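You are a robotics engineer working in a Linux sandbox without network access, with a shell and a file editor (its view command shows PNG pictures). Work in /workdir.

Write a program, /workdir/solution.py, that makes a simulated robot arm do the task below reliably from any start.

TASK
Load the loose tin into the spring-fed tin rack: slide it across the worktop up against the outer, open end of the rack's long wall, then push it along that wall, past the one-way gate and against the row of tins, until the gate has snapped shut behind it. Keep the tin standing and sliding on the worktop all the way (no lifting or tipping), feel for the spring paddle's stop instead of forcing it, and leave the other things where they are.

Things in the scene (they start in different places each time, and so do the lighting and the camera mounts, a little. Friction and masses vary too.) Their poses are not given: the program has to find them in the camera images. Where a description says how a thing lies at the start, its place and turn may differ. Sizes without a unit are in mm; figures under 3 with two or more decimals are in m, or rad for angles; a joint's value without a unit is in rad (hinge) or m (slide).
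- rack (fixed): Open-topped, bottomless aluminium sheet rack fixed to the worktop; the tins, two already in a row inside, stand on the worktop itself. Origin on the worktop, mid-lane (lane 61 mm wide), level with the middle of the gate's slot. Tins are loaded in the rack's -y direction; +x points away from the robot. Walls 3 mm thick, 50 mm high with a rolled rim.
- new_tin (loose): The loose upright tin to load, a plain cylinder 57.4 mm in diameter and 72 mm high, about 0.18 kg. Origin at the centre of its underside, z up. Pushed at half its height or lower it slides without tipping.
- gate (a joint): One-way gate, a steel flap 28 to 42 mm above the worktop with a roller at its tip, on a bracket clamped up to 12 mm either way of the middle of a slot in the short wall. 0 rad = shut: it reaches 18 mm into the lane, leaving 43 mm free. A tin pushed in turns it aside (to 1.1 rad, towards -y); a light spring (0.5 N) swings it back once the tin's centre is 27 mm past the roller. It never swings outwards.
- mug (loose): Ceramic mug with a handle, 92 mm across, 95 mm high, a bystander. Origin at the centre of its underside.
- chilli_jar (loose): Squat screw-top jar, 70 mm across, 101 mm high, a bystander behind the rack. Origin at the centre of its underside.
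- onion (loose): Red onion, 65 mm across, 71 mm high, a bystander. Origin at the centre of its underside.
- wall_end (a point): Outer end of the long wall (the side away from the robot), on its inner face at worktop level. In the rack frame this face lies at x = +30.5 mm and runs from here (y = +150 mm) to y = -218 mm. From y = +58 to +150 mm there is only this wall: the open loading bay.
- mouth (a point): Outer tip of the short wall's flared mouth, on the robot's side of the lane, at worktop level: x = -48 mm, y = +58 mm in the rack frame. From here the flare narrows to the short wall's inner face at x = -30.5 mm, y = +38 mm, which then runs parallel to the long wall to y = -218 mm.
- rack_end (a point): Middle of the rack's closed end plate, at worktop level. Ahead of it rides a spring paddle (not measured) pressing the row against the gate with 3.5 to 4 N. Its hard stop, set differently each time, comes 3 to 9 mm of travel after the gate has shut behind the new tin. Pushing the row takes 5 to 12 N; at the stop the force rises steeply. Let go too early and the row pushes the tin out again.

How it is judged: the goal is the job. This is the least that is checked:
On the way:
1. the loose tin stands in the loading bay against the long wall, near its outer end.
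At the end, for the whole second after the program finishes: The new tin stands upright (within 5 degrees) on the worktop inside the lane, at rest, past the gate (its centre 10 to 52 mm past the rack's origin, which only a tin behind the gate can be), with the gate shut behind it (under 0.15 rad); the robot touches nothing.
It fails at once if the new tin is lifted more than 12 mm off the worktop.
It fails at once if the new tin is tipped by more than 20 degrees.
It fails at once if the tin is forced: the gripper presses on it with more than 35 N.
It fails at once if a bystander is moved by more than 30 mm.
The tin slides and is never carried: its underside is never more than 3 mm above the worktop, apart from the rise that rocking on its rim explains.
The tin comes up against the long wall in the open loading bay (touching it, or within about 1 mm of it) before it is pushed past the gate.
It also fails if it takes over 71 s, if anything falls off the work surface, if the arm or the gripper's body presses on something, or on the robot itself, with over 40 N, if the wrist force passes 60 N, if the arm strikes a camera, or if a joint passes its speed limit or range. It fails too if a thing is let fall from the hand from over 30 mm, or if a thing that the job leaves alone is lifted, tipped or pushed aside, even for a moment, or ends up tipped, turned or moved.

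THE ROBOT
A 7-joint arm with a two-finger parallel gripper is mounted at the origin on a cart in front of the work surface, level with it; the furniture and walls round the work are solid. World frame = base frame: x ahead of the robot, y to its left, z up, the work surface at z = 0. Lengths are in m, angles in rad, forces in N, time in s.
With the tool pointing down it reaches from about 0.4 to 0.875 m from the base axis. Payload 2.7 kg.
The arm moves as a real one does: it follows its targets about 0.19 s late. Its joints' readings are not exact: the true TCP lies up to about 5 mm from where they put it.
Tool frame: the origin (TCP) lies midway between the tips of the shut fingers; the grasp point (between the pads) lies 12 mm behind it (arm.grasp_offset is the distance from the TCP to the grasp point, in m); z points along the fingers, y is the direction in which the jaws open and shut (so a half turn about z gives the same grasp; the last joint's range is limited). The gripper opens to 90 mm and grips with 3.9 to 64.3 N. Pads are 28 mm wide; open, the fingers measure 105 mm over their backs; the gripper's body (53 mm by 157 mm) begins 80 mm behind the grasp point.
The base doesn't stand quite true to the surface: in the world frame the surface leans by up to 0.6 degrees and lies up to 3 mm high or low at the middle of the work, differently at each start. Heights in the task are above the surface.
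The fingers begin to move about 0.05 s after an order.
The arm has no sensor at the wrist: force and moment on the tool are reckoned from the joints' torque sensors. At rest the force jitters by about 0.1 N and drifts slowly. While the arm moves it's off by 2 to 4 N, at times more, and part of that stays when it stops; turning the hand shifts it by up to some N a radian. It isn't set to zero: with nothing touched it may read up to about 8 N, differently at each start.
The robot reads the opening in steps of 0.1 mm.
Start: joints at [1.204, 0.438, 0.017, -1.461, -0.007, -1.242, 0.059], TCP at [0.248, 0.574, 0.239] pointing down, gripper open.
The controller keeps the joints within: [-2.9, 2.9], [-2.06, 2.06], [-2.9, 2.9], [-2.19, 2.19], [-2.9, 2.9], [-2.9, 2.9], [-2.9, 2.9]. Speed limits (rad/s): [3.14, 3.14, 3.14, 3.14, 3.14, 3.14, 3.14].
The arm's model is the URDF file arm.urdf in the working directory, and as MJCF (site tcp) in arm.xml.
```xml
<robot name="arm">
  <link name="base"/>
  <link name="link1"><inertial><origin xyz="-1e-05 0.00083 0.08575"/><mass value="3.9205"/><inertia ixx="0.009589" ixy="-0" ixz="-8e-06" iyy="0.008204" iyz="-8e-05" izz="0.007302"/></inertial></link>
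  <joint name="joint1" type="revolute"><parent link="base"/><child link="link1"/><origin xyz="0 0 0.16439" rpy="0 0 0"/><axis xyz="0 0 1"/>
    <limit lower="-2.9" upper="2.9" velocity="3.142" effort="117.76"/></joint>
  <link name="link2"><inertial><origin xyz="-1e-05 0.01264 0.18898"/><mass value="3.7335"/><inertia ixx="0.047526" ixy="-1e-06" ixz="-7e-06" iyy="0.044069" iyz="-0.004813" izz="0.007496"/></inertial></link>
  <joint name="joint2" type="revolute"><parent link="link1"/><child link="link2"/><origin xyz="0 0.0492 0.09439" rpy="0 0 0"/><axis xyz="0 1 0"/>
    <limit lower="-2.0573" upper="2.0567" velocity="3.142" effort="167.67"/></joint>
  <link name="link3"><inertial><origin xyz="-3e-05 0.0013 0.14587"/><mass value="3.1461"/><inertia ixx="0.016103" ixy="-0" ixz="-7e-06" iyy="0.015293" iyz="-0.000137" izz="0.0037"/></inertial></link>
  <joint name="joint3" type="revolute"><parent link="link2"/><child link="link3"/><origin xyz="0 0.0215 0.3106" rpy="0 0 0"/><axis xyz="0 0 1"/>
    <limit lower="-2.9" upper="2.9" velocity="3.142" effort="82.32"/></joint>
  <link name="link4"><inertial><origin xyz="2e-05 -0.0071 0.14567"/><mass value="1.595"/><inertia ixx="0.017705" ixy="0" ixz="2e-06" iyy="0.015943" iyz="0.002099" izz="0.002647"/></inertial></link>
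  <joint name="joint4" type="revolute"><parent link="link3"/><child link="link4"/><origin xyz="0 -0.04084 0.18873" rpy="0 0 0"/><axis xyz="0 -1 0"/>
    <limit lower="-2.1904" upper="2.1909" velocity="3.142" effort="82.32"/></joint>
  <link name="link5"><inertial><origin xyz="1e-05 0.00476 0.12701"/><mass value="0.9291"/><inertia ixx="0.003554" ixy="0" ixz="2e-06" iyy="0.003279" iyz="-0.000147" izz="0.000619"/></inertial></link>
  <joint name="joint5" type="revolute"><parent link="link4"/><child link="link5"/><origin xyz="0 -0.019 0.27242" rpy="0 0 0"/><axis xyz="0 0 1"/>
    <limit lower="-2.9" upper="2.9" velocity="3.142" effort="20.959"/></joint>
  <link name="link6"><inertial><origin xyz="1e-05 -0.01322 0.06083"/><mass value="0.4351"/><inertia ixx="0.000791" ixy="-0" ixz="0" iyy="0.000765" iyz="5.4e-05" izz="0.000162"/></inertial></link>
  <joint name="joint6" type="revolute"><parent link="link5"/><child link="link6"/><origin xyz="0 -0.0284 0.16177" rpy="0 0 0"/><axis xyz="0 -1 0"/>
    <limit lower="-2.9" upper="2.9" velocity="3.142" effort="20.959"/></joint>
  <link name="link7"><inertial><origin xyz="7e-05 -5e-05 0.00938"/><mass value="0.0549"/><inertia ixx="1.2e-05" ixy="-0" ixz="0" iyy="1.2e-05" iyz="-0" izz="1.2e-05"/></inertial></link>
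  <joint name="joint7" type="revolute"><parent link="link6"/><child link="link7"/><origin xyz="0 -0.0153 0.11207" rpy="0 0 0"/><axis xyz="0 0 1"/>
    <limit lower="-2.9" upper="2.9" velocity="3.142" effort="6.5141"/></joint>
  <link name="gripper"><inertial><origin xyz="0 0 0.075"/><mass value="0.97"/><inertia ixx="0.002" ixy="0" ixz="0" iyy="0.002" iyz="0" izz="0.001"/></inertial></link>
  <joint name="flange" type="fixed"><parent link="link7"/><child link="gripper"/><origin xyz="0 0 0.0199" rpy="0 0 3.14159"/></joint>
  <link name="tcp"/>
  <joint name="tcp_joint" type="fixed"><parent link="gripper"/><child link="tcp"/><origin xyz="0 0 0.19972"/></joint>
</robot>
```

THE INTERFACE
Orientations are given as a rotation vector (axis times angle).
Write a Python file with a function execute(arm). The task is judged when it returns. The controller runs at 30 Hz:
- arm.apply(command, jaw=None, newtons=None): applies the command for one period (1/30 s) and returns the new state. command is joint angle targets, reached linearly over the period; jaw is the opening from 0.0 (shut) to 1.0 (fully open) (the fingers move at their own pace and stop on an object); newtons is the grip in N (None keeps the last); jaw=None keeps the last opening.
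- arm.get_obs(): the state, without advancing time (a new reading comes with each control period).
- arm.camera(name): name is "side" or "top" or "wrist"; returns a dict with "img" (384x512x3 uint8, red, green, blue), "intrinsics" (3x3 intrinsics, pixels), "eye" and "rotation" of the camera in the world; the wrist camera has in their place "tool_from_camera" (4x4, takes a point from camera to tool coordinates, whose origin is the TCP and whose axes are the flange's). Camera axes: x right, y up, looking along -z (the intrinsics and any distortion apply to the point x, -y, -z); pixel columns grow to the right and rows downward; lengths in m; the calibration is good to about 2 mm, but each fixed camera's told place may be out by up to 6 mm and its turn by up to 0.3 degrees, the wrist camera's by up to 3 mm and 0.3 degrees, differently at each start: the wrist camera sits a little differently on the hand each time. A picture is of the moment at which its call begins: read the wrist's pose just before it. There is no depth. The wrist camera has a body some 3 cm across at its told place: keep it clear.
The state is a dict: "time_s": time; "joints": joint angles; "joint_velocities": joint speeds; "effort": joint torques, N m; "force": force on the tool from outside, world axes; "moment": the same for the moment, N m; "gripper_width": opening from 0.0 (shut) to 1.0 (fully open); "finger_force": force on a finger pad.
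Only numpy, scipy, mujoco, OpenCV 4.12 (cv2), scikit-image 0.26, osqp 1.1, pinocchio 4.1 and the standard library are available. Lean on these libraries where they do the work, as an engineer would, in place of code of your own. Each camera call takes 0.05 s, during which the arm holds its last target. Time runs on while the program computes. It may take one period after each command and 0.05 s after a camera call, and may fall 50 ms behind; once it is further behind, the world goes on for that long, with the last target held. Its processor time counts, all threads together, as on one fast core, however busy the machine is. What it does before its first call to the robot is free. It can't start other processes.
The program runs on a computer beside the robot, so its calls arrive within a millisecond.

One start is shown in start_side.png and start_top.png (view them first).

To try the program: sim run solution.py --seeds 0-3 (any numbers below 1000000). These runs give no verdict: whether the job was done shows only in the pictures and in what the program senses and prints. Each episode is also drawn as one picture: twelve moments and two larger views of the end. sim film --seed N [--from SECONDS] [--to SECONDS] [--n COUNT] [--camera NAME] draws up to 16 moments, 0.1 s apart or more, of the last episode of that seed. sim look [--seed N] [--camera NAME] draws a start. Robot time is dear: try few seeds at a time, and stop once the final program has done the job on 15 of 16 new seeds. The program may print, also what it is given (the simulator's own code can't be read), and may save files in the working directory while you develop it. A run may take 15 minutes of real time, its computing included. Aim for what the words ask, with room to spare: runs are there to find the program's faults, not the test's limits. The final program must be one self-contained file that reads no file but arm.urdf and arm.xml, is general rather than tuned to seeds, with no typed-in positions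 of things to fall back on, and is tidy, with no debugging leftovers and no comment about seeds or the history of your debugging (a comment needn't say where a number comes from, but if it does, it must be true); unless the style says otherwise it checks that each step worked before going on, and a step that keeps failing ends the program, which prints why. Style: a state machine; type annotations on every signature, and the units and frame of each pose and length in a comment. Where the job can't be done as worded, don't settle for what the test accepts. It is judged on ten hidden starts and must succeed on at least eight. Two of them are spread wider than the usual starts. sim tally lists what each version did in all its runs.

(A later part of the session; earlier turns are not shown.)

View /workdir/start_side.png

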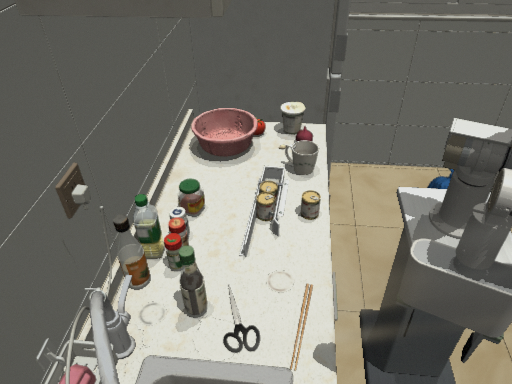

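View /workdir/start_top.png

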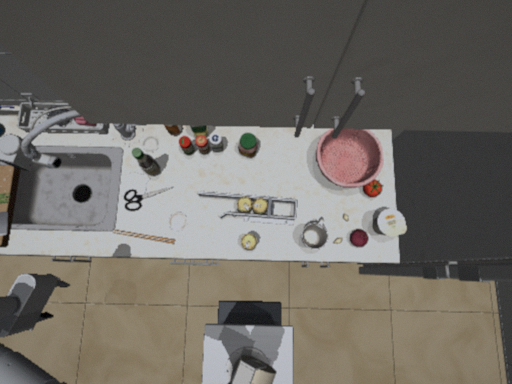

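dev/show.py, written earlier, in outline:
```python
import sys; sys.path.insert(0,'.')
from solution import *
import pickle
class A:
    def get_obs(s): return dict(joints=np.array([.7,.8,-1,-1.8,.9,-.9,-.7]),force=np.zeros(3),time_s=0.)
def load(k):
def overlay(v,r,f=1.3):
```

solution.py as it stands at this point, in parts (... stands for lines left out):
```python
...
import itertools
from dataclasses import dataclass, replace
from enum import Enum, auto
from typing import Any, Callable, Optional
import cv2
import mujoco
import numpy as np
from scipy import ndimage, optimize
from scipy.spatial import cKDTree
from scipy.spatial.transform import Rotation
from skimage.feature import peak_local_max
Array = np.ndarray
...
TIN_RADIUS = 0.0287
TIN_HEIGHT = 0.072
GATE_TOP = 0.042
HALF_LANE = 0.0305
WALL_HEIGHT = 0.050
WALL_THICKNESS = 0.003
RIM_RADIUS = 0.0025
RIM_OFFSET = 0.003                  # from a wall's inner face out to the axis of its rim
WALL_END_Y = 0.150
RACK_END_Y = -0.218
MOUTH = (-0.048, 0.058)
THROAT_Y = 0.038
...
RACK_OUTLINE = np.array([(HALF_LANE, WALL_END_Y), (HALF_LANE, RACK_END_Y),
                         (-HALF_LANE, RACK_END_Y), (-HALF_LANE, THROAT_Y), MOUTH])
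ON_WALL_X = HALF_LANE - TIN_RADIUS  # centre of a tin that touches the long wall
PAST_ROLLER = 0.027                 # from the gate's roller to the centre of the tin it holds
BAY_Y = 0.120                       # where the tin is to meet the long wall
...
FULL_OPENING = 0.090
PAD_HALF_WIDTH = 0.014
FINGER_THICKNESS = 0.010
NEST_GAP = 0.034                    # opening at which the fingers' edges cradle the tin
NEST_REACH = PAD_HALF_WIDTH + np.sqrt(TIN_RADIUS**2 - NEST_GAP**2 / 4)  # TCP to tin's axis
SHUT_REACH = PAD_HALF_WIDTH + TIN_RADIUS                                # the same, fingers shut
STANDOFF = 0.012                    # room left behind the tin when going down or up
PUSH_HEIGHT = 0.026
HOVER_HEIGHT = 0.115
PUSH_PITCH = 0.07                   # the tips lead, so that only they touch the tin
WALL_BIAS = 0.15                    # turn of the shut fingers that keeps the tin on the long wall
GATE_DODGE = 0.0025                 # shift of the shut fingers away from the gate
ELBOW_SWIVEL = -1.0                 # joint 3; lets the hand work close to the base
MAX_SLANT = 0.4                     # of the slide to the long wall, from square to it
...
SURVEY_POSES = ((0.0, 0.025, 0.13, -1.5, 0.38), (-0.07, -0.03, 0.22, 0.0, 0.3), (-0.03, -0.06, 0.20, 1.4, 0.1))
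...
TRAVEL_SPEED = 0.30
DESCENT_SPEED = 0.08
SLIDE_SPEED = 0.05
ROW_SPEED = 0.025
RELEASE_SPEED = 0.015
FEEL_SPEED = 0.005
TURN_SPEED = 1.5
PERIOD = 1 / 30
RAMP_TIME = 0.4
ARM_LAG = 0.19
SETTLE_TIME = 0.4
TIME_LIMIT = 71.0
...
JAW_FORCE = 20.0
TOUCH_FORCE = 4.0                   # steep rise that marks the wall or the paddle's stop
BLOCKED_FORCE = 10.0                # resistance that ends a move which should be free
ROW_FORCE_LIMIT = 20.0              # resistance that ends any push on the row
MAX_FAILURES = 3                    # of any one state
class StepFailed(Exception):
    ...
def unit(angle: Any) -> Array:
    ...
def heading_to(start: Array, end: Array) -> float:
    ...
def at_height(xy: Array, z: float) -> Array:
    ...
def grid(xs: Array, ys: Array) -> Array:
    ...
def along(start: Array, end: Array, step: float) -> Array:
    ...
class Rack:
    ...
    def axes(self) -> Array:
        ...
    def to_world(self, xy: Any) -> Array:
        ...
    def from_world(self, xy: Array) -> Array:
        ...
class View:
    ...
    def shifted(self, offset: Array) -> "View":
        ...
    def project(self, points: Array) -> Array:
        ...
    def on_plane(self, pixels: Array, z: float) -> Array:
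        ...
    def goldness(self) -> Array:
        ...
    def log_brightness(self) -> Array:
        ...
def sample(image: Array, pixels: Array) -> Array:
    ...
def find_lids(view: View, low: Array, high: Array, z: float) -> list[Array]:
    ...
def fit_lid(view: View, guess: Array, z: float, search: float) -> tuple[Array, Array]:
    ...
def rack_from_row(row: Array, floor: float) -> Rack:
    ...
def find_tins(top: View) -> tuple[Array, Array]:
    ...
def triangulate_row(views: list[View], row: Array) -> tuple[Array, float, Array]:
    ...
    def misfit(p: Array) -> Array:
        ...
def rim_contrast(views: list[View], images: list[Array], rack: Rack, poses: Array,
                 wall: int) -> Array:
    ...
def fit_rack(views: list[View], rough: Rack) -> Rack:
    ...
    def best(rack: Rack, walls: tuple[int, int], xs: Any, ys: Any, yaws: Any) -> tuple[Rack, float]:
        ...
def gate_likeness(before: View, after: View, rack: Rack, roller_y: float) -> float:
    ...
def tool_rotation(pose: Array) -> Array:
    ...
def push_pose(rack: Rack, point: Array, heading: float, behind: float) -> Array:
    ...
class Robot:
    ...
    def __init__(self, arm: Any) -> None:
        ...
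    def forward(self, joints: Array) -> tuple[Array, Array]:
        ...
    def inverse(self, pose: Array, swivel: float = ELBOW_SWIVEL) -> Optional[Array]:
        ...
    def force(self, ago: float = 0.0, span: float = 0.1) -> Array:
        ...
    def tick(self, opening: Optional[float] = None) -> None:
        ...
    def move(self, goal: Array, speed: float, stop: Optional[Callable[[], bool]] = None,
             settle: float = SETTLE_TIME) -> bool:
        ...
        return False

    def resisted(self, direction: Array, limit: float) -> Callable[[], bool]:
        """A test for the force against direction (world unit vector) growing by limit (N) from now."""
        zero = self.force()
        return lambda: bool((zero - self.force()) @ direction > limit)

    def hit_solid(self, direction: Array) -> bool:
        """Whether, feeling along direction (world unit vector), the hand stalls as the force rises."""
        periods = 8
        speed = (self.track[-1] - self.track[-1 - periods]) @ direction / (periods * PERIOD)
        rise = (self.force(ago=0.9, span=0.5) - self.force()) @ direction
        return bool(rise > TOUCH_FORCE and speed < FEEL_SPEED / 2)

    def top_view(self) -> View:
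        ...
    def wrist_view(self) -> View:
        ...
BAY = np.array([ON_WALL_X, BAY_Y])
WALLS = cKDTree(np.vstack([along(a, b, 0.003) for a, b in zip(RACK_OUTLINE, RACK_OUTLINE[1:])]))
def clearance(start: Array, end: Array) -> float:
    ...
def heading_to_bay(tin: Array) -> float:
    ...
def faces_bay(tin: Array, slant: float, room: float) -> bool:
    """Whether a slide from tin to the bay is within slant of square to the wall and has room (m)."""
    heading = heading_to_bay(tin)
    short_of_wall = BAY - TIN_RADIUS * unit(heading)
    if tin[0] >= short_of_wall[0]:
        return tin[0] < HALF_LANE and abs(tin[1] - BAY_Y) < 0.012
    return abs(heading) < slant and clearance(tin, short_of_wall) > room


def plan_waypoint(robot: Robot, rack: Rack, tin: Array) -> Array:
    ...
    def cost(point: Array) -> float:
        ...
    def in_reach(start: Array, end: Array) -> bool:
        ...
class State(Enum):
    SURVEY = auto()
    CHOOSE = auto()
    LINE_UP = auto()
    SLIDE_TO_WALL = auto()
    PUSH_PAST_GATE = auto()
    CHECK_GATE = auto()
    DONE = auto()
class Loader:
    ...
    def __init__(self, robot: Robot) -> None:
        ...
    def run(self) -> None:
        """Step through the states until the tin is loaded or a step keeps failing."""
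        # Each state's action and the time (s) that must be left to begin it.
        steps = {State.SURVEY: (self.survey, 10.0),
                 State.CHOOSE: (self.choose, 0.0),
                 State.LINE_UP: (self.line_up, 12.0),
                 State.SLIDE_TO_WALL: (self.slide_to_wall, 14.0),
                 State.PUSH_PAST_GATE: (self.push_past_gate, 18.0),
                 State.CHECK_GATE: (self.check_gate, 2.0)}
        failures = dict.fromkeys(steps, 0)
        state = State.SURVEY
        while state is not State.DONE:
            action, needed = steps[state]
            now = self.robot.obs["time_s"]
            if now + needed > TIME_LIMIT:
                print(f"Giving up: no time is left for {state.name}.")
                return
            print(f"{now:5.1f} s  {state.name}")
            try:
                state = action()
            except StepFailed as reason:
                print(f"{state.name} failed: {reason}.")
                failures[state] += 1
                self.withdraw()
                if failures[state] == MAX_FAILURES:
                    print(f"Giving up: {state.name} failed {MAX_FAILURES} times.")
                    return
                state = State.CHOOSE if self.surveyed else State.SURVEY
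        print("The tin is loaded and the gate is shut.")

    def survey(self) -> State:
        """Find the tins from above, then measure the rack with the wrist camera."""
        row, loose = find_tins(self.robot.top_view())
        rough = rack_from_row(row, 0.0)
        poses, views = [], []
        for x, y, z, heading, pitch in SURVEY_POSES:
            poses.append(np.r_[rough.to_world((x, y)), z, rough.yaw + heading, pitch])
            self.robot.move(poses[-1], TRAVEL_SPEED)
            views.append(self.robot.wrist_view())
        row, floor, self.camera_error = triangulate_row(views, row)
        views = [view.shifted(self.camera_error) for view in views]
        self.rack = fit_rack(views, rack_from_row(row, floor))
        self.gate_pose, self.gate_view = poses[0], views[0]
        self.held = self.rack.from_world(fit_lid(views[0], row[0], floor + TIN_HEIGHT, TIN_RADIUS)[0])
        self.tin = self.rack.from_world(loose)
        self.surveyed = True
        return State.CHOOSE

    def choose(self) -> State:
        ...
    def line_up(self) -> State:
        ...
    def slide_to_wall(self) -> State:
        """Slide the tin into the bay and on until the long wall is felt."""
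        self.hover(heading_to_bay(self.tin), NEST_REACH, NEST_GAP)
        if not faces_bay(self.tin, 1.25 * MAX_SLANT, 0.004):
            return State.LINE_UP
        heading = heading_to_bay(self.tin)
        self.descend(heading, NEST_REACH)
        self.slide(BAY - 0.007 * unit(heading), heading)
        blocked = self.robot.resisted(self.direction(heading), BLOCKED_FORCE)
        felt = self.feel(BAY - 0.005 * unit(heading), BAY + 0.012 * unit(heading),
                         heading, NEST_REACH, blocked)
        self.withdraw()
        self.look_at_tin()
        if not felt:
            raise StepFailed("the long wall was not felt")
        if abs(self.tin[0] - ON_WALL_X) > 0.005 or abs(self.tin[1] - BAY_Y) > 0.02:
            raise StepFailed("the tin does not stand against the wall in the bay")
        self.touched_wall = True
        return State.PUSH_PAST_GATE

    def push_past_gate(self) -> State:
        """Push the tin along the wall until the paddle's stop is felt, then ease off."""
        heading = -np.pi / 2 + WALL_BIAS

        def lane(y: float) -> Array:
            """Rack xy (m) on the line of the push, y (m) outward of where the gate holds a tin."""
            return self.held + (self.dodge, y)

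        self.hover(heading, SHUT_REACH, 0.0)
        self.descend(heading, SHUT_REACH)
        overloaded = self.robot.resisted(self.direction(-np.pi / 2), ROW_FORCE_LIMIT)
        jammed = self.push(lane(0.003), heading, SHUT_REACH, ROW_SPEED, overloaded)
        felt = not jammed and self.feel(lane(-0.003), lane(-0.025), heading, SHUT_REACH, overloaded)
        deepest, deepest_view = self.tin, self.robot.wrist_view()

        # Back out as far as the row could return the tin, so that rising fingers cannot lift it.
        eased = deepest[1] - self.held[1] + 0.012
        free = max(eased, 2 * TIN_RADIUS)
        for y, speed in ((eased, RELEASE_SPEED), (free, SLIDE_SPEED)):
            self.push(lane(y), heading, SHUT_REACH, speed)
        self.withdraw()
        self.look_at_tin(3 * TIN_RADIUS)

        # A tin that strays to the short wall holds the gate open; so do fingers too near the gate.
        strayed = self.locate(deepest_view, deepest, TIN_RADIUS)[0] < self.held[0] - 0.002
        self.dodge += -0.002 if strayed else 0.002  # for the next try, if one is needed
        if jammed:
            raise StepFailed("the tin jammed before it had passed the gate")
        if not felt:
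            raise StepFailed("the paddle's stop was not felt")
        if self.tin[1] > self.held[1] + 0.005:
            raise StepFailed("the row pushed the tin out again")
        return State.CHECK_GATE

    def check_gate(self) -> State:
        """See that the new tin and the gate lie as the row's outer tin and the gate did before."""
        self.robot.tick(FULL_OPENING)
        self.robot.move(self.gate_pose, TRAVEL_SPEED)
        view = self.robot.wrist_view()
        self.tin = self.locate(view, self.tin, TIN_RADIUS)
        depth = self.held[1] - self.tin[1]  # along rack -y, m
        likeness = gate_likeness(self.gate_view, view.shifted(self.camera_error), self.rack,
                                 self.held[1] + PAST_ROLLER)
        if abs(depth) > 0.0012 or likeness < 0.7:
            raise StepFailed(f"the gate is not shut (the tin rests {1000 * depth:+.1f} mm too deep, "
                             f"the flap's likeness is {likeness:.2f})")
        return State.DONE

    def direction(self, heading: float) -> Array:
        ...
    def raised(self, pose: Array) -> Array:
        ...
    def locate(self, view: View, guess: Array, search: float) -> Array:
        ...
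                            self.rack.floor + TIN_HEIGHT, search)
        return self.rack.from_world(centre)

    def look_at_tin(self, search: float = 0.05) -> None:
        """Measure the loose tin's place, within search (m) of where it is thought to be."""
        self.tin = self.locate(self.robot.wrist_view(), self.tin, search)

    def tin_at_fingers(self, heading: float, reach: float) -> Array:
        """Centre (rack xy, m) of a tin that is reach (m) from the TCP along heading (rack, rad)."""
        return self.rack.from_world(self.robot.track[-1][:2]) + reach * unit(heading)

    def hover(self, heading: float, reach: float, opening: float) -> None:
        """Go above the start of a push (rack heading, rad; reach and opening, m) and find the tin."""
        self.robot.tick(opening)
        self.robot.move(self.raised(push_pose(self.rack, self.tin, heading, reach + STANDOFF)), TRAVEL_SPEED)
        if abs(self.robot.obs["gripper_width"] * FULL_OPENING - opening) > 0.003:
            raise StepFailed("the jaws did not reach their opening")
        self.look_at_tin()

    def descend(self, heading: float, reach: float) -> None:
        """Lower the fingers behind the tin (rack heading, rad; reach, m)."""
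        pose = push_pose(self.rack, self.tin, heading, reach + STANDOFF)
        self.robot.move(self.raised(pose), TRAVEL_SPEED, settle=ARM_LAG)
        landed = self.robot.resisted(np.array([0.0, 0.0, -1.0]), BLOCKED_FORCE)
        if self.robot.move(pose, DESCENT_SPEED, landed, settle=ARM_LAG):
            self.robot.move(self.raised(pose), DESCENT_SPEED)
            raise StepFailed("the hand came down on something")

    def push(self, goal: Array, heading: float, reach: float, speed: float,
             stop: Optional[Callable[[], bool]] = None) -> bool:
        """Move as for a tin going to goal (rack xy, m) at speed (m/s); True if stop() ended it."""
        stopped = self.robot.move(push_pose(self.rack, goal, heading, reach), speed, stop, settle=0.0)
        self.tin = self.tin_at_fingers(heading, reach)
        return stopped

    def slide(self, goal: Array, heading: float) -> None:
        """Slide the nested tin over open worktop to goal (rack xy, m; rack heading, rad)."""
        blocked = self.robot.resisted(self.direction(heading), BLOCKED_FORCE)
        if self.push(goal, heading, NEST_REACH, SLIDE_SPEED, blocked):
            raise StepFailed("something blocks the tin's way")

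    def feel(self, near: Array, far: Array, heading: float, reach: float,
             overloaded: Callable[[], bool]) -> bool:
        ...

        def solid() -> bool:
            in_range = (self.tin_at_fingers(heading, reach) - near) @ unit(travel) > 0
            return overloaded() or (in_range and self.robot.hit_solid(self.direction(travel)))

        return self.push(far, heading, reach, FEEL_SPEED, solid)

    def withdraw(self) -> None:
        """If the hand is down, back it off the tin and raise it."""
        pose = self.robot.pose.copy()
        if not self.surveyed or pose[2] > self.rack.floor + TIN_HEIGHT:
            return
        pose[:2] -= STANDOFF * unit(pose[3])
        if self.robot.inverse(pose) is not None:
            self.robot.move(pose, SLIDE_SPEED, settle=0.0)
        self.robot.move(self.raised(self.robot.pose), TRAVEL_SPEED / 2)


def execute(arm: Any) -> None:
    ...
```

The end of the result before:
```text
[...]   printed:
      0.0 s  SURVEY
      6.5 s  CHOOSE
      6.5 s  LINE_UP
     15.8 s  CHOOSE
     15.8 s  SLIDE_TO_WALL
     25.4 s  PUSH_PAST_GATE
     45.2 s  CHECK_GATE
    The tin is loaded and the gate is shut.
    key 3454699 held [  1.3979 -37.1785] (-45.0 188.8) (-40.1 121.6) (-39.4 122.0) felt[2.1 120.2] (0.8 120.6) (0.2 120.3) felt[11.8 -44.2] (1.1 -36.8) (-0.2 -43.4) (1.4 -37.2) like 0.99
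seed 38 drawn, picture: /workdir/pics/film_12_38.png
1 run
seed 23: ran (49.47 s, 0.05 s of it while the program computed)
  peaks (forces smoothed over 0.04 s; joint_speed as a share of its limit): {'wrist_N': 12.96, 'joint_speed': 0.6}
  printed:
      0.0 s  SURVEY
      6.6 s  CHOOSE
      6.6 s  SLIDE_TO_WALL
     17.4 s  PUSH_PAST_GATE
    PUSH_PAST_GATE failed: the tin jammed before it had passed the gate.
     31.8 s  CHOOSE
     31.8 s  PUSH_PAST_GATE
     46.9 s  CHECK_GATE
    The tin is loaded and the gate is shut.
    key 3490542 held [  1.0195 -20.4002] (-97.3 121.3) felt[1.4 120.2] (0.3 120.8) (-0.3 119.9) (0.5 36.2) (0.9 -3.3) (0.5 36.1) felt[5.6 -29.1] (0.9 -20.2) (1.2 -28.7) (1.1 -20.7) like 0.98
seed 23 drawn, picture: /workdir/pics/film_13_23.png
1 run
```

```bash
cd /workdir; cat solution.py dev/tail.py > dev/fault_c.py; cat >> dev/fault_c.py <<'E'
_f2=Loader.feel; _n=[0]
def feel2(s,near,far,h,r,o):
    if r==SHUT_REACH and not _n[0]:
        _n[0]=1; s.push(far,h,r,FEEL_SPEED,lambda: s.tin_at_fingers(h,r)[1]<s.held[1]-.0028); return True
    return _f2(s,near,far,h,r,o)
Loader.feel=feel2
E
sim run dev/fault_c.py --seeds 38; sed -n 1,400p solution.py
```

```text
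seed 38: ran (58.57 s, 0.1 s of it while the program computed)
  peaks (forces smoothed over 0.04 s; joint_speed as a share of its limit): {'wrist_N': 10.03, 'joint_speed': 0.61}
  printed:
      0.0 s  SURVEY
      6.5 s  CHOOSE
      6.5 s  LINE_UP
     15.8 s  CHOOSE
     15.8 s  SLIDE_TO_WALL
     25.4 s  PUSH_PAST_GATE
     43.9 s  CHECK_GATE
    CHECK_GATE failed: the gate is not shut (the tin rests +1.7 mm too deep, the flap's likeness is 0.76).
     45.0 s  CHOOSE
     45.0 s  PUSH_PAST_GATE
     56.0 s  CHECK_GATE
    CHECK_GATE failed: the gate is not shut (the tin rests +1.5 mm too deep, the flap's likeness is 0.75).
     57.1 s  CHOOSE
    Giving up: no time is left for PUSH_PAST_GATE.
    key 3454699 held [  1.3979 -37.1785] (-45.0 188.8) (-40.1 121.6) (-39.4 122.0) felt[2.1 120.2] (0.8 120.6) (0.2 120.3) (1.0 -38.3) (1.3 -40.1) (1.4 -38.8) like 0.76 (1.5 -39.7) felt[6.0 -40.4] (1.0 -38.2) (1.3 -40.0) (1.4 -38.7) like 0.75
seed 38 drawn, picture: /workdir/pics/film_14_38.png
1 run
"""Load the loose tin into the spring-fed rack by pushing it over the worktop.

The tin is never grasped. It crosses the worktop nested between the edges of the half-open
fingers, and goes down the lane ahead of the shut fingers, which leave the gate room to close.

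Units are m, rad, N and s throughout. Frames:
  world  the arm's base: x ahead, y left, z up.
  rack   origin mid-lane at the gate's slot: +x towards the long wall, tins load towards -y.
  tool   origin at the TCP: z along the fingers, y across the jaws, x towards the wrist camera.
"""
import itertools
from dataclasses import dataclass, replace
from enum import Enum, auto
from typing import Any, Callable, Optional

import cv2
import mujoco
import numpy as np
from scipy import ndimage, optimize
from scipy.spatial import cKDTree
from scipy.spatial.transform import Rotation
from skimage.feature import peak_local_max

Array = np.ndarray

# The things (m; points and coordinates in the rack frame).
TIN_RADIUS = 0.0287
TIN_HEIGHT = 0.072
GATE_TOP = 0.042
HALF_LANE = 0.0305
WALL_HEIGHT = 0.050
WALL_THICKNESS = 0.003
RIM_RADIUS = 0.0025
RIM_OFFSET = 0.003                  # from a wall's inner face out to the axis of its rim
WALL_END_Y = 0.150
RACK_END_Y = -0.218
MOUTH = (-0.048, 0.058)
THROAT_Y = 0.038
# The walls' inner faces, from the long wall's outer end round to the mouth.
RACK_OUTLINE = np.array([(HALF_LANE, WALL_END_Y), (HALF_LANE, RACK_END_Y),
                         (-HALF_LANE, RACK_END_Y), (-HALF_LANE, THROAT_Y), MOUTH])
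ON_WALL_X = HALF_LANE - TIN_RADIUS  # centre of a tin that touches the long wall
PAST_ROLLER = 0.027                 # from the gate's roller to the centre of the tin it holds
BAY_Y = 0.120                       # where the tin is to meet the long wall

# The hand (lengths in m, heights above the worktop, angles in rad).
FULL_OPENING = 0.090
PAD_HALF_WIDTH = 0.014
FINGER_THICKNESS = 0.010
NEST_GAP = 0.034                    # opening at which the fingers' edges cradle the tin
NEST_REACH = PAD_HALF_WIDTH + np.sqrt(TIN_RADIUS**2 - NEST_GAP**2 / 4)  # TCP to tin's axis
SHUT_REACH = PAD_HALF_WIDTH + TIN_RADIUS                                # the same, fingers shut
STANDOFF = 0.012                    # room left behind the tin when going down or up
PUSH_HEIGHT = 0.026
HOVER_HEIGHT = 0.115
PUSH_PITCH = 0.07                   # the tips lead, so that only they touch the tin
WALL_BIAS = 0.15                    # turn of the shut fingers that keeps the tin on the long wall
GATE_DODGE = 0.0025                 # shift of the shut fingers away from the gate
ELBOW_SWIVEL = -1.0                 # joint 3; lets the hand work close to the base
MAX_SLANT = 0.4                     # of the slide to the long wall, from square to it
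# Rack x, y and height of the TCP, rack heading and pitch; the first looks closely at the gate.
SURVEY_POSES = ((0.0, 0.025, 0.13, -1.5, 0.38), (-0.07, -0.03, 0.22, 0.0, 0.3), (-0.03, -0.06, 0.20, 1.4, 0.1))

# Speeds (m/s, rad/s) and times (s).
TRAVEL_SPEED = 0.30
DESCENT_SPEED = 0.08
SLIDE_SPEED = 0.05
ROW_SPEED = 0.025
RELEASE_SPEED = 0.015
FEEL_SPEED = 0.005
TURN_SPEED = 1.5
PERIOD = 1 / 30
RAMP_TIME = 0.4
ARM_LAG = 0.19
SETTLE_TIME = 0.4
TIME_LIMIT = 71.0

# Forces (N).
JAW_FORCE = 20.0
TOUCH_FORCE = 4.0                   # steep rise that marks the wall or the paddle's stop
BLOCKED_FORCE = 10.0                # resistance that ends a move which should be free
ROW_FORCE_LIMIT = 20.0              # resistance that ends any push on the row

MAX_FAILURES = 3                    # of any one state


class StepFailed(Exception):
    """A step did not have the effect it should have had."""


def unit(angle: Any) -> Array:
    """Horizontal unit vector(s) for angle(s) in rad."""
    return np.stack([np.cos(angle), np.sin(angle)], axis=-1)


def heading_to(start: Array, end: Array) -> float:
    """Horizontal direction (rad) from start to end, in their frame."""
    return float(np.arctan2(end[1] - start[1], end[0] - start[0]))


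def at_height(xy: Array, z: float) -> Array:
    """Points (..., 2) raised to height z (m, any z-up frame)."""
    return np.concatenate([xy, np.full(xy.shape[:-1] + (1,), z)], axis=-1)


def grid(xs: Array, ys: Array) -> Array:
    """All (x, y) pairs, shaped (len(xs), len(ys), 2)."""
    return np.stack(np.meshgrid(xs, ys, indexing="ij"), axis=-1)


def along(start: Array, end: Array, step: float) -> Array:
    """Points about step (m) apart on a segment, its ends included."""
    return np.linspace(start, end, int(np.linalg.norm(end - start) / step) + 2)


@dataclass(frozen=True)
class Rack:
    """The rack's pose in the world frame."""
    origin: Array   # world xy, m
    yaw: float      # rad about world z
    floor: float    # world z of the worktop under it, m

    def axes(self) -> Array:
        """Rows: the rack's x and y axes in the world frame."""
        return unit(np.array([self.yaw, self.yaw + np.pi / 2]))

    def to_world(self, xy: Any) -> Array:
        """Rack xy to world xy (m)."""
        return self.origin + np.asarray(xy) @ self.axes()

    def from_world(self, xy: Array) -> Array:
        """World xy to rack xy (m)."""
        return (xy - self.origin) @ self.axes().T


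# ---------------------------------------------------------------------------------- vision

@dataclass(frozen=True)
class View:
    """A picture and the pose it was taken from."""
    img: Array
    intrinsics: Array   # pixels
    eye: Array          # world, m
    rotation: Array     # 3x3, camera to world

    def shifted(self, offset: Array) -> "View":
        """The same picture with the eye moved by offset (m, camera x and y)."""
        return replace(self, eye=self.eye + self.rotation[:, :2] @ offset)

    def project(self, points: Array) -> Array:
        """World points (m) to (column, row) pixels."""
        rays = ((points - self.eye) @ self.rotation * (1, -1, -1)) @ self.intrinsics.T
        return rays[..., :2] / rays[..., 2:]

    def on_plane(self, pixels: Array, z: float) -> Array:
        """World xy (m) at which the pixels' rays reach world height z (m)."""
        rays = at_height(pixels, 1.0) @ np.linalg.inv(self.intrinsics).T
        rays = (rays * (1, -1, -1)) @ self.rotation.T
        return self.eye[:2] + rays[..., :2] * (z - self.eye[2]) / rays[..., 2:]

    def goldness(self) -> Array:
        """Per pixel, how like the lids' colour it is, in light or in shade."""
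        red, green, blue = cv2.split(self.img.astype(np.float32))
        yellow = np.minimum(red, green) - blue - 0.5 * np.abs(red - green)
        return np.clip(yellow / (np.maximum(red, green) + 10), 0.0, 0.35)

    def log_brightness(self) -> Array:
        """Brightness on a scale on which shade does not weaken an edge."""
        return np.log(cv2.GaussianBlur(self.img.mean(2, dtype=np.float32), (0, 0), 0.6) + 10)


def sample(image: Array, pixels: Array) -> Array:
    """Image values at (column, row) pixels; NaN outside the picture."""
    return ndimage.map_coordinates(image, [pixels[..., 1], pixels[..., 0]], order=1, cval=np.nan)


def find_lids(view: View, low: Array, high: Array, z: float) -> list[Array]:
    """Rough centres of the gold discs in a box at height z, clearest first (all world, m)."""
    step = 0.002  # m
    cells = grid(np.arange(low[0], high[0], step), np.arange(low[1], high[1], step))
    gold = sample(view.goldness(), view.project(at_height(cells, z)))
    radius = step * np.linalg.norm(grid(np.arange(-20, 21), np.arange(-20, 21)), axis=-1)
    inside = (radius > 0.4 * TIN_RADIUS) & (radius < 0.95 * TIN_RADIUS)
    outside = (radius > 1.05 * TIN_RADIUS) & (radius < 1.35 * TIN_RADIUS)
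    match = cv2.filter2D(np.nan_to_num(gold), -1, inside / inside.sum() - outside / outside.sum())
    peaks = peak_local_max(match, min_distance=int(TIN_RADIUS / step), threshold_abs=0.06)
    return [cells[i, j] for i, j in peaks]


def fit_lid(view: View, guess: Array, z: float, search: float) -> tuple[Array, Array]:
    """Centre and outline pixels of the lid at height z nearest guess, within search (world, m)."""
    margin = search + 1.5 * TIN_RADIUS
    lids = find_lids(view, guess - margin, guess + margin, z)
    lids.sort(key=lambda lid: np.linalg.norm(lid - guess))
    if not lids or np.linalg.norm(lids[0] - guess) > search:
        raise StepFailed("the wrist camera sees no lid where one should be")
    radii = TIN_RADIUS + np.arange(-0.007, 0.007, 0.00025)
    spokes = lids[0] + unit(np.arange(0, 2 * np.pi, 0.07))[:, None] * radii[:, None]
    gold = sample(view.goldness(), view.project(at_height(spokes, z)))
    slope = np.nan_to_num(ndimage.gaussian_filter1d(gold, 2.5, order=1))
    edge = spokes[np.arange(len(spokes)), slope.argmin(axis=1)]
    fit = optimize.least_squares(lambda c: np.linalg.norm(edge - c[:2], axis=1) - c[2],
                                 np.r_[lids[0], TIN_RADIUS], loss="cauchy", f_scale=0.0005)
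    on_circle = np.abs(fit.fun) < 0.001
    if on_circle.mean() < 0.45 or abs(fit.x[2] - TIN_RADIUS) > 0.003:
        raise StepFailed("the lid's outline is not that of an upright tin")
    return fit.x[:2], view.project(at_height(edge[on_circle], z))


def rack_from_row(row: Array, floor: float) -> Rack:
    """Rough rack pose from the centres of its two tins (world xy, m), the outer one first."""
    outward = (row[0] - row[1]) / np.linalg.norm(row[0] - row[1])
    return Rack(row[0] + PAST_ROLLER * outward, np.arctan2(-outward[0], outward[1]), floor)


def find_tins(top: View) -> tuple[Array, Array]:
    """The row's two tins, the outer one first, and the loose tin (world xy, m)."""
    reach_low, reach_high = np.array([0.33, -0.45]), np.array([0.82, 0.45])  # world xy, m
    lids = find_lids(top, reach_low, reach_high, TIN_HEIGHT)
    for pair in itertools.combinations(lids, 2):
        if abs(np.linalg.norm(pair[0] - pair[1]) - 2 * TIN_RADIUS) > 0.012:
            continue
        row = np.array(sorted(pair, key=lambda centre: -centre[1]))
        rack = rack_from_row(row, 0.0)
        for lid in lids:
            x, y = rack.from_world(lid)
            if y > THROAT_Y or (x < -HALF_LANE and y > RACK_END_Y):
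                return row, lid
    raise StepFailed("the top camera does not show two racked tins and a loose one")


def triangulate_row(views: list[View], row: Array) -> tuple[Array, float, Array]:
    """Fit the row's lids in wrist views taken with the hand turned different ways.

    Returns their centres (world xy, m), the worktop's height (world z, m) and the error in
    the camera's told place (camera x and y, m).
    """
    outlines = [(view, tin, fit_lid(view, row[tin], TIN_HEIGHT, 0.027)[1])
                for view in views for tin in range(2)]

    def misfit(p: Array) -> Array:
        centres, floor, offset, radius = p[:4].reshape(2, 2), p[4], p[5:7], p[7]
        return np.concatenate([
            np.linalg.norm(view.shifted(offset).on_plane(pixels, floor + TIN_HEIGHT)
                           - centres[tin], axis=1) - radius for view, tin, pixels in outlines])

    fit = optimize.least_squares(misfit, np.r_[row.ravel(), 0, 0, 0, TIN_RADIUS],
                                 loss="soft_l1", f_scale=0.0005)
    if np.median(np.abs(fit.fun)) > 0.0015 or np.abs(fit.x[4:7]).max() > 0.015:
        raise StepFailed("the wrist views of the row do not agree")
    return fit.x[:4].reshape(2, 2), float(fit.x[4]), fit.x[5:7]


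def rim_contrast(views: list[View], images: list[Array], rack: Rack, poses: Array,
                 wall: int) -> Array:
    """How clearly (0 to 1) both edges of one wall's rolled rim show, for each trial pose.

    poses holds rows of (x, y, yaw) in m and rad, in the frame of the given rack.
    """
    start, end = RACK_OUTLINE[wall], RACK_OUTLINE[wall + 1]
    tangent = (end - start) / np.linalg.norm(end - start)
    outward = np.array([-tangent[1], tangent[0]])
    rim = np.linspace(start, end, 40 if abs(tangent[1]) > 0.99 else 10) + outward * RIM_OFFSET
    turn = np.stack([unit(poses[:, 2]), unit(poses[:, 2] + np.pi / 2)], axis=1)
    points = at_height(rack.to_world(rim @ turn + poses[:, None, :2]), rack.floor + WALL_HEIGHT)
    contrast = np.zeros(len(poses))
    for view, image in zip(views, images):
        pixels = view.project(points)
        run = pixels[:, -1:] - pixels[:, :1]
        normal = run[..., ::-1] * (1, -1) / np.linalg.norm(run, axis=-1, keepdims=True)
        depth = (view.eye - points) @ view.rotation[:, 2:]
        half_width = RIM_RADIUS * view.intrinsics[0, 0] / depth
        for side in (normal, -normal):
            step = (sample(image, pixels + side * (half_width + 1))
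                    - sample(image, pixels + side * (half_width - 1)))
            contrast += np.tanh(np.abs(np.nan_to_num(step)) / 0.15).mean(axis=1)
    return contrast / (2 * len(views))


def fit_rack(views: list[View], rough: Rack) -> Rack:
    """Refine the rack's pose by matching its rims to the edges in the wrist views."""
    images = [view.log_brightness() for view in views]

    def best(rack: Rack, walls: tuple[int, int], xs: Any, ys: Any, yaws: Any) -> tuple[Rack, float]:
        poses = np.array(list(itertools.product(xs, ys, yaws)))
        score = np.mean([rim_contrast(views, images, rack, poses, wall) for wall in walls], axis=0)
        pose = poses[score.argmax()]
        return Rack(rack.to_world(pose[:2]), rack.yaw + pose[2], rack.floor), score.max()

    side_walls, cross_walls = (0, 2), (1, 3)
    rack, _ = best(rough, side_walls, np.linspace(-0.006, 0.006, 13), [0], np.linspace(-0.1, 0.1, 35))
    rack, across = best(rack, side_walls, np.linspace(-0.001, 0.001, 9), [0], np.linspace(-0.006, 0.006, 9))
    rack, lengthwise = best(rack, cross_walls, [0], np.linspace(-0.018, 0.018, 73), [0])
    if across < 0.35 or lengthwise < 0.2:
        raise StepFailed("the rack's walls do not show beside the row of tins")
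    return rack


def gate_likeness(before: View, after: View, rack: Rack, roller_y: float) -> float:
    """Correlation (up to 1) of two views where the shut flap lies; roller_y is rack y, m."""
    cells = grid(np.arange(-0.031, -0.014, 0.0005), roller_y + np.arange(0.0, 0.018, 0.0005))
    points = at_height(rack.to_world(cells), rack.floor + GATE_TOP)
    old, new = (sample(view.log_brightness(), view.project(points)) for view in (before, after))
    return float(cv2.matchTemplate(new, old[2:-2, 2:-2], cv2.TM_CCOEFF_NORMED).max())


# ---------------------------------------------------------------------------------- motion
# A hand pose is an array (x, y, z, heading, pitch): the TCP in the world frame (m), the
# direction of the tool's x axis about world z (rad), and how far the fingertips are swung
# forward from straight down (rad).

def tool_rotation(pose: Array) -> Array:
    """Tool-to-world rotation matrix of a hand pose."""
    return Rotation.from_euler("ZYX", [pose[3], -pose[4], np.pi]).as_matrix()


def push_pose(rack: Rack, point: Array, heading: float, behind: float) -> Array:
    """Hand pose at pushing height, behind (m) a point (rack xy, m), facing heading (rack, rad)."""
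    xy = rack.to_world(point - behind * unit(heading))
    return np.r_[xy, rack.floor + PUSH_HEIGHT, rack.yaw + heading, PUSH_PITCH]


class Robot:
    """Straight hand moves, force readings and pictures on top of the joint interface."""

    def __init__(self, arm: Any) -> None:
        self.arm = arm
        self.model = mujoco.MjModel.from_xml_path("arm.xml")
        self.data = mujoco.MjData(self.model)
        self.obs = arm.get_obs()
        self.joints = np.array(self.obs["joints"])  # last command, rad
        tcp, rotation = self.forward(self.joints)
        self.pose = np.r_[tcp, np.arctan2(rotation[1, 0], rotation[0, 0]), 0.0]  # last command
        self.forces = [self.obs["force"]]  # one per period; world, N
        self.track = [tcp]                 # measured TCP, one per period; world, m

    def forward(self, joints: Array) -> tuple[Array, Array]:
        """TCP (world, m) and tool-to-world rotation for joint angles (rad)."""
        self.data.qpos[:] = joints
        mujoco.mj_kinematics(self.model, self.data)
        site = self.data.site("tcp")
        return site.xpos.copy(), site.xmat.reshape(3, 3).copy()

    def inverse(self, pose: Array, swivel: float = ELBOW_SWIVEL) -> Optional[Array]:
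        """Joint angles (rad) for a hand pose with joint 3 at swivel; None if out of reach."""
        joints, goal, jacobian = self.joints.copy(), tool_rotation(pose), np.zeros((6, 7))
        joints[2] = swivel
        joints[6] -= pose[3] - self.pose[3]
        for _ in range(40):
            tcp, rotation = self.forward(joints)
            error = np.r_[pose[:3] - tcp, Rotation.from_matrix(goal @ rotation.T).as_rotvec()]
            if np.abs(error).max() < 1e-5:
                return joints if np.all(np.abs(joints) < self.model.jnt_range[:, 1] - 0.02) else None
            mujoco.mj_comPos(self.model, self.data)
            mujoco.mj_jacSite(self.model, self.data, jacobian[:3], jacobian[3:], self.model.site("tcp").id)
            jacobian[:, 2] = 0.0
            step = np.linalg.lstsq(jacobian, error, rcond=1e-4)[0]
            joints += step / max(1.0, np.abs(step).max() / 0.3)
        return None

    def force(self, ago: float = 0.0, span: float = 0.1) -> Array:
        """Mean force on the tool (world, N) over span (s), ending ago (s) before now."""
        end = max(1, len(self.forces) - round(ago / PERIOD))
        return np.mean(self.forces[max(0, end - round(span / PERIOD)):end], axis=0)

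    def tick(self, opening: Optional[float] = None) -> None:
        """Send the joint command for one period, and a new opening of the jaws (m) if given."""
        jaw = None if opening is None else opening / FULL_OPENING
        self.obs = self.arm.apply(self.joints, jaw, JAW_FORCE)
        self.forces.append(self.obs["force"])
        self.track.append(self.forward(self.obs["joints"])[0])

    def move(self, goal: Array, speed: float, stop: Optional[Callable[[], bool]] = None,
             settle: float = SETTLE_TIME) -> bool:
        """Go straight to a hand pose at speed (m/s), then wait settle (s).

        Returns True if stop() cut the move short. The command is then wound back by the arm's
        lag, to where the hand was at that moment.
        """
        start, swivel = self.pose, self.joints[2]
        duration = max(np.linalg.norm(goal[:3] - start[:3]) / speed,
                       np.abs(goal[3:] - start[3:]).max() / TURN_SPEED, PERIOD)
        rate = np.convolve(np.ones(int(np.ceil(duration / PERIOD))), np.hanning(RAMP_TIME / PERIOD + 2)[1:-1])
        sent = [(self.pose, self.joints)]
        for share in np.r_[np.cumsum(rate) / rate.sum(), np.ones(round(settle / PERIOD))]:
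            pose = start + share * (goal - start)
            joints = self.inverse(pose, swivel + share * (ELBOW_SWIVEL - swivel))
            if joints is None:
                raise StepFailed(f"the hand cannot reach {np.round(pose, 3)}")
            self.pose, self.joints = pose, joints
            self.tick()
            if stop is not None and stop():
                for self.pose, self.joints in sent[-round(ARM_LAG / PERIOD)::2][::-1]:
                    self.tick()
                return True
            sent.append((pose, joints))
        return False

    def resisted(self, direction: Array, limit: float) -> Callable[[], bool]:
        """A test for the force against direction (world unit vector) growing by limit (N) from now."""
```

```bash
cd /workdir; python3 - <<'E'
s=open('solution.py').read()
def R(a,b):
    global s
    assert s.count(a)==1,a
    s=s.replace(a,b)
R('ROW_FORCE_LIMIT = 20.0 ','ROW_FORCE = 12.0                    # most that the row resists with short of the paddle\'s stop\nROW_FORCE_LIMIT = 20.0 ')
R('''        blocked = self.robot.resisted(self.direction(heading), BLOCKED_FORCE)
        felt = self.feel(BAY - 0.005 * unit(heading), BAY + 0.012 * unit(heading),
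                         heading, NEST_REACH, blocked)
''','''        felt = self.feel(BAY + 0.012 * unit(heading), heading, NEST_REACH, TOUCH_FORCE, BLOCKED_FORCE)
''')
R('''        overloaded = self.robot.resisted(self.direction(-np.pi / 2), ROW_FORCE_LIMIT)
        jammed = self.push(lane(0.003), heading, SHUT_REACH, ROW_SPEED, overloaded)
        felt = not jammed and self.feel(lane(-0.003), lane(-0.025), heading, SHUT_REACH, overloaded)
''','''        jammed = self.push(lane(0.003), heading, SHUT_REACH, ROW_SPEED,
                           lambda: self.robot.resistance(self.direction(heading)) > ROW_FORCE_LIMIT)
        felt = not jammed and self.feel(lane(-0.028), heading, SHUT_REACH, ROW_FORCE, ROW_FORCE_LIMIT)
''')
a=s.index('    def feel('); b=s.index('    def withdraw(')
s=s[:a]+'''    def feel(self, goal: Array, heading: float, reach: float, least: float, most: float) -> bool:
        """Creep towards goal (rack xy, m); True if the tin comes up solid on the way.

        A stall counts once the resistance is over least (N); over most (N) the push ends anyway.
        """
        ahead = self.direction(heading)

        def solid() -> bool:
            resistance = self.robot.resistance(ahead)
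            return resistance > most or (resistance > least and self.robot.hit_solid(ahead))

        return self.push(goal, heading, reach, FEEL_SPEED, solid)

'''+s[b:]
a=s.index('    def resisted('); b=s.index('    def hit_solid(')
s=s[:a]+'''    def tare(self) -> None:
        """Take the present force reading as that of a hand touching nothing."""
        self.free_force = self.force(span=0.2)

    def resistance(self, direction: Array) -> float:
        """Force (N) against direction (world unit vector), counted from the last tare."""
        return float((self.free_force - self.force()) @ direction)

'''+s[b:]
R('''        self.track = [tcp]  ''','''        self.free_force = self.forces[0]   # reading with nothing touched; world, N
        self.track = [tcp]  ''')
R('''        landed = self.robot.resisted(np.array([0.0, 0.0, -1.0]), BLOCKED_FORCE)
        if self.robot.move(pose, DESCENT_SPEED, landed, settle=ARM_LAG):
''','''        self.robot.tare()
        if self.robot.move(pose, DESCENT_SPEED, lambda: self.robot.resistance(DOWN) > BLOCKED_FORCE):
''')
R('''came down on something")
''','''came down on something")
        self.robot.tare()
''')
R('''        blocked = self.robot.resisted(self.direction(heading), BLOCKED_FORCE)
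        if self.push(goal, heading, NEST_REACH, SLIDE_SPEED, blocked):
''','''        if self.push(goal, heading, NEST_REACH, SLIDE_SPEED,
                     lambda: self.robot.resistance(self.direction(heading)) > BLOCKED_FORCE):
''')
a=s.index('    def tin_at_fingers('); b=s.index('    def hover('); s=s[:a]+s[b:]
R('self.tin_at_fingers(heading, reach)','self.rack.from_world(self.robot.track[-1][:2]) + reach * unit(heading)')
R('Array = np.ndarray\n','Array = np.ndarray\nDOWN = np.array([0.0, 0.0, -1.0])   # world\n')
R('likeness < 0.7','likeness < 0.85')
R('(self.push_past_gate, 18.0)','(self.push_past_gate, 17.0)')
R('''        rate = np.convolve(np.ones(int(np.ceil(duration / PERIOD))), np.hanning(RAMP_TIME / PERIOD + 2)[1:-1])
''','''        ramp = np.hanning(round(RAMP_TIME / PERIOD) + 2)[1:-1]
        rate = np.convolve(np.ones(int(np.ceil(duration / PERIOD))), ramp)
''')
R('''                for self.pose, self.joints in sent[-round(ARM_LAG / PERIOD)::2][::-1]:
''','''                for command in reversed(sent[-round(ARM_LAG / PERIOD)::2]):
                    self.pose, self.joints = command
''')
R('''        poses = np.array(list(itertools.product(xs, ys, yaws)))
''','''        """The best of these shifts (rack frame; m, rad) for these walls, and its contrast."""
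        poses = np.array(list(itertools.product(xs, ys, yaws)))
''')
R('= (0, 2), (1, 3)\n','= (0, 2), (1, 3)  # segments of RACK_OUTLINE\n')
R('((0.0, 0.025, 0.13, -1.5, 0.38), (-0.07, -0.03, 0.22, 0.0, 0.3), (-0.03','((0.0, 0.025, 0.13, -1.5, 0.38),\n                (-0.07, -0.03, 0.22, 0.0, 0.3),\n                (-0.03')
R('TIN_HEIGHT, 0.027)','TIN_HEIGHT, TIN_RADIUS)')
R('so that only they touch the tin','so that they push the tin low down')
open('solution.py','w').write(s)
E
cat > dev/stress.py <<'E'
from show import *
import collections
rng=np.random.default_rng(0); C=collections.Counter(); vm=0; tm=0
class F:
    def __init__(s): s.q=np.array([1.204,.438,.017,-1.461,-.007,-1.242,.059]); s.t=0; s.j=1; s.v=0
    def get_obs(s): return dict(joints=s.q,force=np.zeros(3),time_s=s.t,gripper_width=s.j)
    def apply(s,q,j,n): s.v=max(s.v,np.abs(q-s.q).max()*30); s.q=q.copy(); s.t+=1/30; s.j=s.j if j is None else j; return s.get_obs()
n=0
while n<300:
    r=Rack(np.array([rng.uniform(.53,.70),rng.uniform(-.09,.16)]),rng.uniform(-.33,.33),0.)
    p=np.array([rng.uniform(-.25,-.02),rng.uniform(-.13,.29)]); w=r.to_world(p)
    if not(.40<w[0]<.63 and -.05<w[1]<.35) or WALLS.query(p)[0]<.05 or (p[0]>-.04 and p[1]<.06): continue
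    n+=1; a=F(); l=Loader(Robot(a)); l.rack=r; l.tin=p; l.surveyed=True; l.look_at_tin=lambda *a:None; st='survey'
    try:
        P=[np.r_[r.to_world((x,y)),z,r.yaw+h,pi] for x,y,z,h,pi in SURVEY_POSES]
        for x in P: l.robot.move(x,TRAVEL_SPEED)
        st='line'
        if l.choose() is State.LINE_UP: l.line_up(); assert l.choose() is State.SLIDE_TO_WALL
        st='wall'; h=heading_to_bay(l.tin); l.hover(h,NEST_REACH,NEST_GAP); l.descend(h,NEST_REACH); l.slide(BAY,h); l.withdraw()
        st='lane'; h=-np.pi/2+WALL_BIAS; l.hover(h,SHUT_REACH,0); l.descend(h,SHUT_REACH); l.slide(np.array([0,-.06]),h); l.withdraw(); l.robot.move(P[0],TRAVEL_SPEED)
        C['ok']+=1
    except StepFailed as e: C[st]+=1; print(st,r.origin,round(r.yaw,2),p,w,e)
    vm=max(vm,a.v); tm=max(tm,a.t)
print(C,vm,tm)
E
python3 dev/stress.py
```

```text
line [0.5764 0.0183] -0.24 [-0.0219  0.1009] [0.5793 0.1215] there is no clear way from the tin to the loading bay
Counter({'ok': 299, 'line': 1}) 2.835742220593265 38.30000000000039
```

```bash
cd /workdir; python3 - <<'E'
s=open('solution.py').read()
def R(a,b):
    global s
    assert s.count(a)==1,a
    s=s.replace(a,b)
R('''        self.slide(BAY - 0.007''','''        self.slide(at_wall - 0.007''')
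R('self.feel(BAY + 0.012','self.feel(at_wall + 0.012')
R('''        heading = heading_to_bay(self.tin)
''','''        heading = heading_to_bay(self.tin)
        at_wall = self.tin + unit(heading) * (ON_WALL_X - self.tin[0]) / np.cos(heading)  # rack xy, m
''')
R('abs(tin[1] - BAY_Y) < 0.012','abs(tin[1] - BAY_Y) < 0.02')
R('abs(self.tin[1] - BAY_Y) > 0.02','abs(self.tin[1] - BAY_Y) > 0.025')
R('TRAVEL_SPEED = 0.30','TRAVEL_SPEED = 0.27')
R('TURN_SPEED = 1.5','TURN_SPEED = 1.3')
open('solution.py','w').write(s)
E
python3 dev/stress.py
cat solution.py dev/tail.py > dev/fault_c.py; cat >> dev/fault_c.py <<'E'
_f2=Loader.feel; _n=[0]
def feel2(s,far,h,r,*o):
    if r==SHUT_REACH and not _n[0]:
        _n[0]=1; s.push(far,h,r,FEEL_SPEED,lambda: (s.rack.from_world(s.robot.track[-1][:2])+r*unit(h))[1]<s.held[1]-.0028); return True
    return _f2(s,far,h,r,*o)
Loader.feel=feel2
E
sim run dev/fault_c.py --seeds 38
```

```text
Counter({'ok': 300}) 2.446302821956025 39.46666666666699
seed 38: ran (62.42 s, 0.12 s of it while the program computed)
  peaks (forces smoothed over 0.04 s; joint_speed as a share of its limit): {'wrist_N': 19.87, 'joint_speed': 0.53}
  printed:
      0.0 s  SURVEY
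      7.1 s  CHOOSE
      7.1 s  LINE_UP
     16.9 s  CHOOSE
     16.9 s  SLIDE_TO_WALL
     27.0 s  PUSH_PAST_GATE
     45.7 s  CHECK_GATE
    CHECK_GATE failed: the gate is not shut (the tin rests +1.6 mm too deep, the flap's likeness is 0.76).
     46.8 s  CHOOSE
     46.8 s  PUSH_PAST_GATE
     59.9 s  CHECK_GATE
    The tin is loaded and the gate is shut.
    key 3454699 held [  1.363  -38.6451] (-45.0 187.4) (-39.8 121.0) (-39.1 121.4) felt[2.1 120.3] (0.8 120.5) (0.2 120.2) (1.0 -39.8) (1.3 -41.4) (1.4 -40.2) like 0.76 (1.5 -41.1) felt[6.5 -45.4] (1.0 -38.4) (1.2 -44.7) (1.4 -38.9) like 0.99
seed 38 drawn, picture: /workdir/pics/film_15_38.png
1 run
```

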